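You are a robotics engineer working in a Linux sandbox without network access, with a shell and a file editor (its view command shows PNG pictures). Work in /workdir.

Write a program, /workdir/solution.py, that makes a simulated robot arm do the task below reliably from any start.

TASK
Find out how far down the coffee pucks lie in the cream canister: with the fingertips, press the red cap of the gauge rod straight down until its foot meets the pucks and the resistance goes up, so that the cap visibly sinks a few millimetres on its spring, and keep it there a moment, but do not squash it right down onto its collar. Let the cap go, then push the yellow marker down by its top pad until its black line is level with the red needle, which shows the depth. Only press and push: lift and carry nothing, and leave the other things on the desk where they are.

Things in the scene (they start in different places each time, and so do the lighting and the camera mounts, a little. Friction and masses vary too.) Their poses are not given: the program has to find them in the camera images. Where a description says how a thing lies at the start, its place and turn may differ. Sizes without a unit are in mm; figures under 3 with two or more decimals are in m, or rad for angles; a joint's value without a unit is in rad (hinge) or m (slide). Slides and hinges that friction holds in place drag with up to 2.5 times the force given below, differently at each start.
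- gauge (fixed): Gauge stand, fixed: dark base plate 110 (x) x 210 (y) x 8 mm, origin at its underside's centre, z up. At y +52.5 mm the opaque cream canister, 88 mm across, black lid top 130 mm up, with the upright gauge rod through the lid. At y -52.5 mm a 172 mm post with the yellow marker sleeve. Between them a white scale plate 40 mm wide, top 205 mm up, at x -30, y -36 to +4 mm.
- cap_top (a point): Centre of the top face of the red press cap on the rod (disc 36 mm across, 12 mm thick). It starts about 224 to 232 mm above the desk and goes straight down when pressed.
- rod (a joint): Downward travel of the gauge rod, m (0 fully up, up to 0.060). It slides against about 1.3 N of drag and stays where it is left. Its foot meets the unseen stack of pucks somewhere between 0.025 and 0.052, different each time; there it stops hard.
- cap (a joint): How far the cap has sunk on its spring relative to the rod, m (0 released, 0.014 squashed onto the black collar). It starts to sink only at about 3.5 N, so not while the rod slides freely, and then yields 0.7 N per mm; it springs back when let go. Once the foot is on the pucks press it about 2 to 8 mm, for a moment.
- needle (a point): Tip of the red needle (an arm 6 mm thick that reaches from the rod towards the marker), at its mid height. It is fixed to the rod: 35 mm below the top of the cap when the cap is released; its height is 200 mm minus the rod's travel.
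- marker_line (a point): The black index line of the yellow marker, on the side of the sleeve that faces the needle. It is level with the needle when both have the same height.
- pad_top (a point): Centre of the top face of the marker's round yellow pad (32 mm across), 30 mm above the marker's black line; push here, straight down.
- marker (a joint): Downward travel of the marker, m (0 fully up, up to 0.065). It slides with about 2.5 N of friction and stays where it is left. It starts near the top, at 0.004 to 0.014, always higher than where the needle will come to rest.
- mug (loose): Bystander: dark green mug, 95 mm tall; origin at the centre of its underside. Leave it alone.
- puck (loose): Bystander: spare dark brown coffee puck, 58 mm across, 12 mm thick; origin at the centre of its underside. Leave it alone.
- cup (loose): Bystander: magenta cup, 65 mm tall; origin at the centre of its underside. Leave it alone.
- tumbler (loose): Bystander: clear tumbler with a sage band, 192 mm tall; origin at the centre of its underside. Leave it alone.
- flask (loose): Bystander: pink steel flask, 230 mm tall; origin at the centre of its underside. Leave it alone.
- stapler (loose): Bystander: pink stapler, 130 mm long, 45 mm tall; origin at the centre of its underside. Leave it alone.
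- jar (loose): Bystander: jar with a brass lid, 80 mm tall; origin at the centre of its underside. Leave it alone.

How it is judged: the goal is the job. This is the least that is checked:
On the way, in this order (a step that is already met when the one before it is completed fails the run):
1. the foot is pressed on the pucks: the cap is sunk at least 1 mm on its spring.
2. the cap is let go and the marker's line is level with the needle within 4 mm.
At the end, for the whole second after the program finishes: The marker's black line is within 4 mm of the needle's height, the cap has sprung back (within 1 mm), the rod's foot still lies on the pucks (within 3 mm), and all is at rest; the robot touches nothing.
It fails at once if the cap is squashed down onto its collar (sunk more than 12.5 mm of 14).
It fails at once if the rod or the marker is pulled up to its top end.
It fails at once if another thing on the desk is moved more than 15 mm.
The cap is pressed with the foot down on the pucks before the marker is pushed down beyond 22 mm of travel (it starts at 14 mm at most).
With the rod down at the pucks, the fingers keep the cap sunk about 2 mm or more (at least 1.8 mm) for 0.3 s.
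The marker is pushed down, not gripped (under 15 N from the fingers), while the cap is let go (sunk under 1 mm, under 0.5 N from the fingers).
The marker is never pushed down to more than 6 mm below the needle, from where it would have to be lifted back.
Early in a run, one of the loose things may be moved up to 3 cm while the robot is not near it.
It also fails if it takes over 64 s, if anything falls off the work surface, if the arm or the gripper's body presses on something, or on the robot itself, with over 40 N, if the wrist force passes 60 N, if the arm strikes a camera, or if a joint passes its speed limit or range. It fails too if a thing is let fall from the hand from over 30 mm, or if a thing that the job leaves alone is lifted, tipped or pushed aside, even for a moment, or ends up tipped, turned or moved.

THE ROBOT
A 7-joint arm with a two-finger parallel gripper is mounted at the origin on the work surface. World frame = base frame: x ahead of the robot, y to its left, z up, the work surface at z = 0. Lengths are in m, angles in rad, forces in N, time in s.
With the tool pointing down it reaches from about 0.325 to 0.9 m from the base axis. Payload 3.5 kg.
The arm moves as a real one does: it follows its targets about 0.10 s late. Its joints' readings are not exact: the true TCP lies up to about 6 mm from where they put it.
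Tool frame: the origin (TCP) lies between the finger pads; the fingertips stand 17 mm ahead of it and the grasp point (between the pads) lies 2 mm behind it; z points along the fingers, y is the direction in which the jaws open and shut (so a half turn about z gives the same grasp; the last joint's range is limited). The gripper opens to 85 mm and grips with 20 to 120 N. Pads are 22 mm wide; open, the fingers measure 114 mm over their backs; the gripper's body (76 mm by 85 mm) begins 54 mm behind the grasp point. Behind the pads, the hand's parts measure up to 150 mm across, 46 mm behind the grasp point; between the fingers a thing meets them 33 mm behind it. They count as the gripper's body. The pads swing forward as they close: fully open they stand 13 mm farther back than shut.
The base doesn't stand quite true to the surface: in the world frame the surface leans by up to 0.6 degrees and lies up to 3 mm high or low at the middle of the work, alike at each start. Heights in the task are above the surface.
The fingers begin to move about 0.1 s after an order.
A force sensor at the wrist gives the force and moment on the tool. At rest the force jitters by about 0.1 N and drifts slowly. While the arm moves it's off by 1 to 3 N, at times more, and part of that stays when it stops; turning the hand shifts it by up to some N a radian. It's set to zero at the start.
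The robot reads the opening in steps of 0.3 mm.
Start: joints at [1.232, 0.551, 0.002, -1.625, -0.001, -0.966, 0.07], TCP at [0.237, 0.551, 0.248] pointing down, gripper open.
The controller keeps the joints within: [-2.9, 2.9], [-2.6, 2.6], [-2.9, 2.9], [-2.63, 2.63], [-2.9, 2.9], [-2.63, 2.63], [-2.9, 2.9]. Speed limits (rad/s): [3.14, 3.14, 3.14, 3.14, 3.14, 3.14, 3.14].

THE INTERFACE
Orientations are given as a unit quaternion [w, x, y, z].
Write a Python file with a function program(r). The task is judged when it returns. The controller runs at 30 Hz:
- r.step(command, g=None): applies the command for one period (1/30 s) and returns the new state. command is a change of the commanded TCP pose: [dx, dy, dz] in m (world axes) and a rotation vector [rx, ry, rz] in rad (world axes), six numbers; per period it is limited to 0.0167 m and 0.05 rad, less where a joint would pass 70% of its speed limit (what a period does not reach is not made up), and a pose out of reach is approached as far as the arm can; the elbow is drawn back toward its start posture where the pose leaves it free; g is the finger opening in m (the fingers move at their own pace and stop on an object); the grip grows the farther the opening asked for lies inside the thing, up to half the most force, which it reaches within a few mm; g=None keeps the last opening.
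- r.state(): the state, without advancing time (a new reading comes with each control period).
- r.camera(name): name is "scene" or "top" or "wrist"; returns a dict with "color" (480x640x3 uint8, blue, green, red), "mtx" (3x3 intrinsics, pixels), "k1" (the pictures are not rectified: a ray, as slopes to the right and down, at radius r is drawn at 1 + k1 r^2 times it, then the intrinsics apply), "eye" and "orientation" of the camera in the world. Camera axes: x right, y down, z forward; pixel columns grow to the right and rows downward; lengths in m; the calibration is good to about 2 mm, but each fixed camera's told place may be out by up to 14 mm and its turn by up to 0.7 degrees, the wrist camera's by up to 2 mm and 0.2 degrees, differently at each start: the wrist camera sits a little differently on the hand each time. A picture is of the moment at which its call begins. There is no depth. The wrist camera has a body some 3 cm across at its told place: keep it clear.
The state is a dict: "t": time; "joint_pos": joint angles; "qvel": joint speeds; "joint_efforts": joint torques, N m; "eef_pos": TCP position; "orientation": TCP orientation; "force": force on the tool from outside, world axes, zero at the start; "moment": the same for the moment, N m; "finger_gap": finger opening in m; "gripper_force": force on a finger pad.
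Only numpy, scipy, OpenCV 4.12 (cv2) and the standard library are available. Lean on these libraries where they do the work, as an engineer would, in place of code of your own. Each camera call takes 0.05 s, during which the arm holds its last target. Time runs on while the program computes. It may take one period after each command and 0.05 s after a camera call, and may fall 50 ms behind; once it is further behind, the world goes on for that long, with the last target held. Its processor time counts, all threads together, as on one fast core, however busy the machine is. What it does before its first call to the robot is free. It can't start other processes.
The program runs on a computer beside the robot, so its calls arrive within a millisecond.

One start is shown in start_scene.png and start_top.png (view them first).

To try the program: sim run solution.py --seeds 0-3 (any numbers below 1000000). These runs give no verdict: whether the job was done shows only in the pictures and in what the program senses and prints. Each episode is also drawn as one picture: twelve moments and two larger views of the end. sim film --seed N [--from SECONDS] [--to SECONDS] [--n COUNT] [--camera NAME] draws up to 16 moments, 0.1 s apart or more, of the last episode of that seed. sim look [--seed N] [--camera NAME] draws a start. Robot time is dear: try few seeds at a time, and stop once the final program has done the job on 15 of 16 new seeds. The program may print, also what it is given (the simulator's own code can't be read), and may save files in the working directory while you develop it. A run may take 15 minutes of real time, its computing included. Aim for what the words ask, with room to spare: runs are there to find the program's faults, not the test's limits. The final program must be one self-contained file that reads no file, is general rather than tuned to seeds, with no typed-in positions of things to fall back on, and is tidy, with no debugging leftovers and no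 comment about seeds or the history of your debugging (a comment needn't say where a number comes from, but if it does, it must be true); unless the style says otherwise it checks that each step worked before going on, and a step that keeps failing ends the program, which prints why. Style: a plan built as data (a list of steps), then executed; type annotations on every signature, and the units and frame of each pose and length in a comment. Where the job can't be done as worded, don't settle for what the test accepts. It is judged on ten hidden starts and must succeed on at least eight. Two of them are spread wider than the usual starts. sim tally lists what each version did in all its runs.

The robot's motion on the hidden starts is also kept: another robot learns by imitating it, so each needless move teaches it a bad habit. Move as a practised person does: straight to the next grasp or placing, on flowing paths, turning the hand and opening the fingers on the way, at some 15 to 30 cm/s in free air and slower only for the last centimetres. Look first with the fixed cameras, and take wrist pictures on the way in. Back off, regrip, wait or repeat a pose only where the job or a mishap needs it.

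View /workdir/start_scene.png

View /workdir/start_top.png

```bash
cd /workdir; ls -la; sim --help; nproc; python3 -c "import cv2,scipy,numpy;print(cv2.__version__,scipy.__version__,numpy.__version__)"
```

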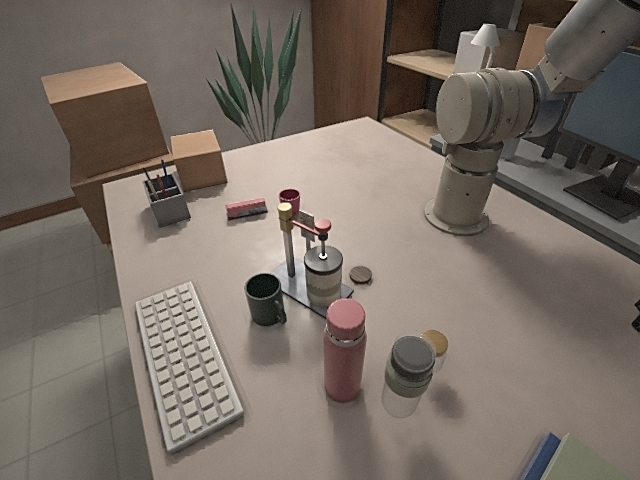

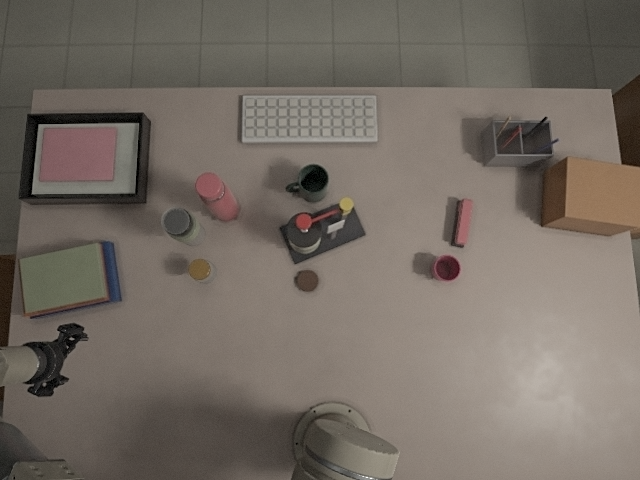

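```text
total 804
drwxr-xr-x  3 agent agent   4096 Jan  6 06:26 .
drwxr-xr-x 23 root  root    4096 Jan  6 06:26 ..
drwxr-xr-x  2 agent agent   4096 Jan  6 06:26 pics
-rw-r--r--  1 agent agent 436211 Jan  1  1970 start_scene.png
-rw-r--r--  1 agent agent 371727 Jan  1  1970 start_top.png
usage: sim [-h] {run,look,film,tally} ...

positional arguments:
  {run,look,film,tally}

options:
  -h, --help            show this help message and exit
4
4.12.0 1.16.1 2.3.5
```

```bash
cd /workdir; for c in run look film tally; do sim $c --help; done; ls pics
cat > probe.py <<'E'
import numpy as np, cv2, pickle, time, os
def program(r):
    s=r.state(); print(s)
    d={n:r.camera(n) for n in ("scene","top","wrist")}
    for n,c in d.items(): print(n,{k:v for k,v in c.items() if k!='color'})
    os.makedirs('data',exist_ok=True)
    k=len(os.listdir('data'))
    pickle.dump((s,d),open(f'data/s{k}.pkl','wb'))
E
sim run probe.py --seeds 0
```

```text
usage: sim run [-h] [--seeds SEEDS] [--film] program

positional arguments:
  program

options:
  -h, --help     show this help message and exit
  --seeds SEEDS
  --film
usage: sim look [-h] [--seed SEED] [--camera CAMERA]

options:
  -h, --help       show this help message and exit
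  --seed SEED
  --camera CAMERA
usage: sim film [-h] [--seed SEED] [--from START] [--to STOP] [--n N]
                [--camera CAMERA]

options:
  -h, --help       show this help message and exit
  --seed SEED
  --from START
  --to STOP
  --n N
  --camera CAMERA
usage: sim tally [-h] [program]

positional arguments:
  program

options:
  -h, --help  show this help message and exit
seed 0: ran (1.45 s)
  peaks (forces smoothed over 0.04 s; joint_speed as a share of its limit): {'wrist_N': 0.24, 'joint_speed': 0.0}
  printed:
    {'t': 0.0, 'joint_pos': array([ 1.23185478e+00,  5.60197169e-01,  3.23811091e-03, -1.62456353e+00,
            7.12782382e-05, -9.65633552e-01,  7.03178241e-02]), 'qvel': array([-0.00401614, -0.00106669, -0.00315071,  0.00054699, -0.00042608,
            0.0032609 ,  0.0003898 ]), 'joint_efforts': array([-5.30043109e-01, -6.61932569e+01, -5.69359585e+00,  1.90051827e+01,
           -1.22325310e+00, -6.07132155e-02,  4.98744824e-03]), 'eef_pos': array([0.2360707 , 0.55073069, 0.24285805]), 'orientation': array([ 0.0019637 ,  0.8351931 ,  0.54993849, -0.00403631]), 'force': array([0., 0., 0.]), 'moment': array([-0.00352302, -0.00227882, -0.00529918]), 'gripper_force': 0.0, 'finger_gap': 0.085316}
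    scene {'mtx': array([[340.00331404,   0.        , 320.61423908],
           [  0.        , 340.00331404, 244.20820622],
           [  0.        ,   0.        ,   1.        ]]), 'k1': -0.04452997893691594, 'eye': array([0.80225382, 0.55763678, 0.68859619]), 'orientation': array([-0.11362769,  0.23457109,  0.88192932, -0.39276688])}
    top {'mtx': array([[474.78698062,   0.        , 321.04517181],
           [  0.        , 474.78698062, 241.75152921],
           [  0.        ,   0.        ,   1.        ]]), 'k1': -0.038650172227812474, 'eye': array([0.29724889, 0.02710802, 1.27652953]), 'orientation': array([ 0.0651288 , -0.69948102,  0.70846167, -0.06757665])}
    wrist {'mtx': array([[486.96335572,   0.        , 323.04353641],
           [  0.        , 486.96335572, 242.39633074],
           [  0.        ,   0.        ,   1.        ]]), 'k1': 0.005793065111526802, 'eye': array([0.24977742, 0.63533447, 0.36828237]), 'orientation': array([ 0.16233157,  0.96586817, -0.198932  , -0.03425192])}
1 run
```

```bash
cd /workdir; ls -R pics data; for s in 1 2 3 4 5 6 7 8; do sim look --seed $s --camera top; done; sim look --seed 0 --camera wrist; ls pics; sim tally
```

```text
data:
s0.pkl

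pics:
picture: /workdir/pics/look_1.png
picture: /workdir/pics/look_2.png
picture: /workdir/pics/look_3.png
picture: /workdir/pics/look_4.png
picture: /workdir/pics/look_5.png
picture: /workdir/pics/look_6.png
picture: /workdir/pics/look_7.png
picture: /workdir/pics/look_8.png
picture: /workdir/pics/look_9.png
look_1.png
look_2.png
look_3.png
look_4.png
look_5.png
look_6.png
look_7.png
look_8.png
look_9.png
version 1, probe.py: 1 runs, on seeds 0; peak wrist force 0 N, highest fall 0 mm, largest shift of a thing to be left alone 0 mm
The program as it stands hasn't run.
```

```bash
cd /workdir; python3 -c "
import cv2,numpy as np
ims=[cv2.imread(f'pics/look_{i}.png') for i in range(1,10)]
print([i.shape for i in ims])
cv2.imwrite('m.png',np.vstack([np.hstack(ims[i:i+3]) for i in (0,3,6)]))"
```

View /workdir/m.png

```text
[(480, 640, 3), (480, 640, 3), (480, 640, 3), (480, 640, 3), (480, 640, 3), (480, 640, 3), (480, 640, 3), (480, 640, 3), (480, 640, 3)]
```

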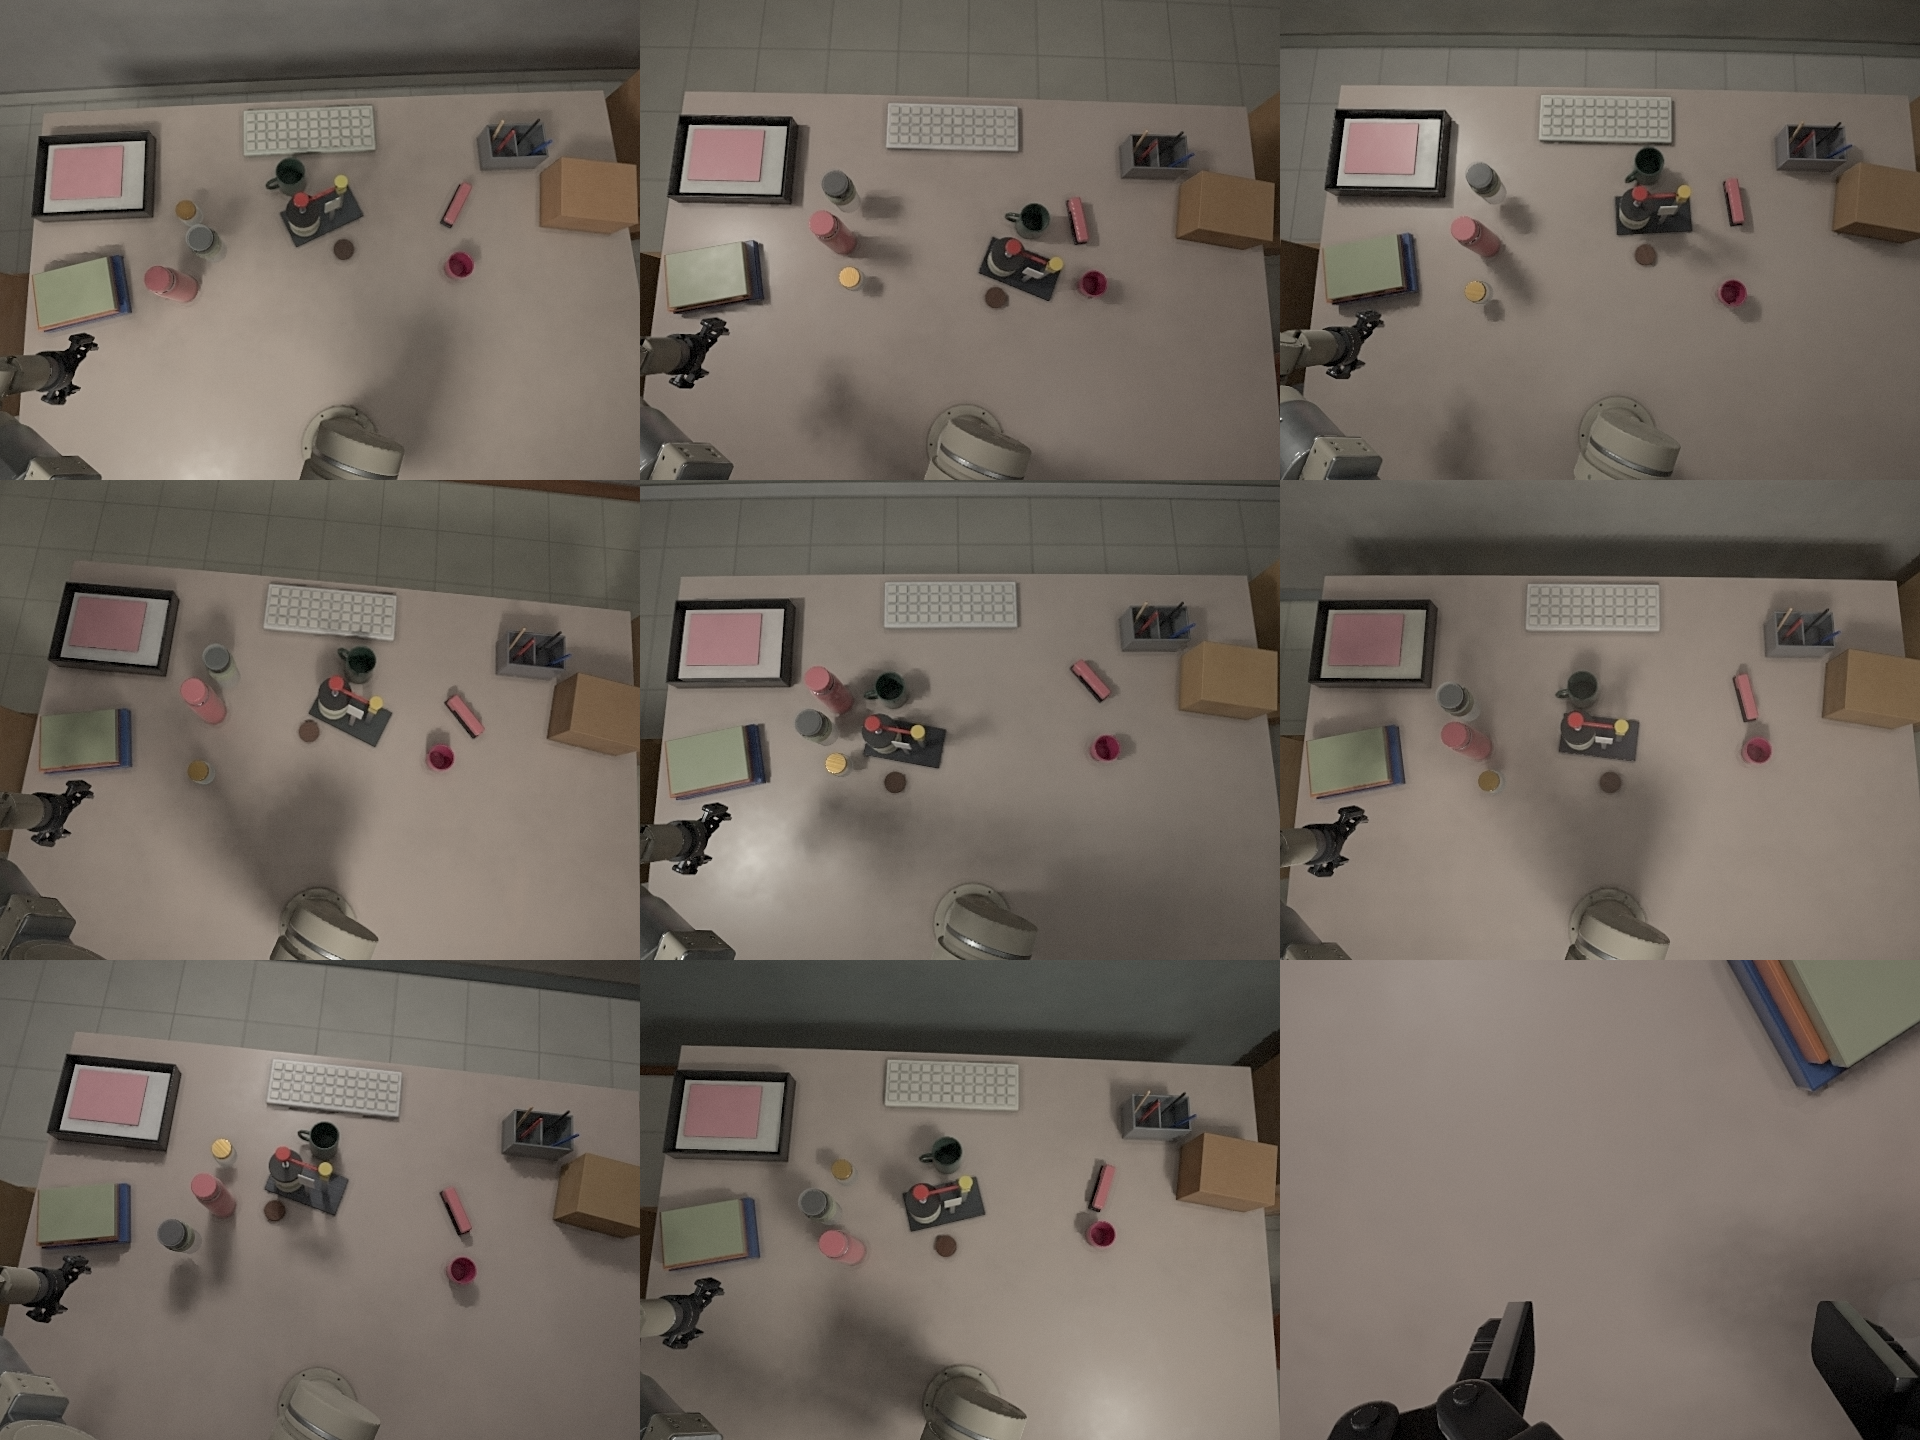

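```bash
cd /workdir; cat > a.py <<'E'
import pickle,numpy as np,cv2
from scipy.spatial.transform import Rotation as R
s,d=pickle.load(open('data/s0.pkl','rb'))
q=lambda x:R.from_quat(x,scalar_first=True)
T=q(s['orientation']);print(T.as_matrix())
w=d['wrist'];print(T.inv().apply(w['eye']-s['eef_pos']));print((T.inv()*q(w['orientation'])).as_matrix())
a=cv2.resize(d['scene']['color'][180:330,230:390],None,fx=6,fy=6,interpolation=cv2.INTER_CUBIC)
b=cv2.resize(d['top']['color'][150:300,240:400],None,fx=6,fy=6,interpolation=cv2.INTER_CUBIC)
cv2.imwrite('m.png',np.hstack([a,b]))
E
python3 a.py; for s in 1 2 3 4 5 6; do sim look --seed $s --camera scene; done; python3 -c "
import cv2,numpy as np
ims=[cv2.imread(f'pics/look_{i}.png') for i in range(10,16)]
cv2.imwrite('m2.png',np.vstack([np.hstack(ims[i:i+3]) for i in (0,3)]))"
```

View /workdir/m.png

View /workdir/m2.png

```text
[[ 0.39510273  0.91862551 -0.00458236]
 [ 0.91859381 -0.39512761 -0.00771957]
 [-0.00890202 -0.00115931 -0.9999597 ]]
[ 0.08201554 -0.02098335 -0.12613518]
[[-2.97951019e-04 -9.47827209e-01 -3.18784398e-01]
 [ 9.99999866e-01 -1.47510341e-04 -4.96061493e-04]
 [ 4.23156586e-04 -3.18784503e-01  9.47827127e-01]]
picture: /workdir/pics/look_10.png
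picture: /workdir/pics/look_11.png
picture: /workdir/pics/look_12.png
picture: /workdir/pics/look_13.png
picture: /workdir/pics/look_14.png
picture: /workdir/pics/look_15.png
```

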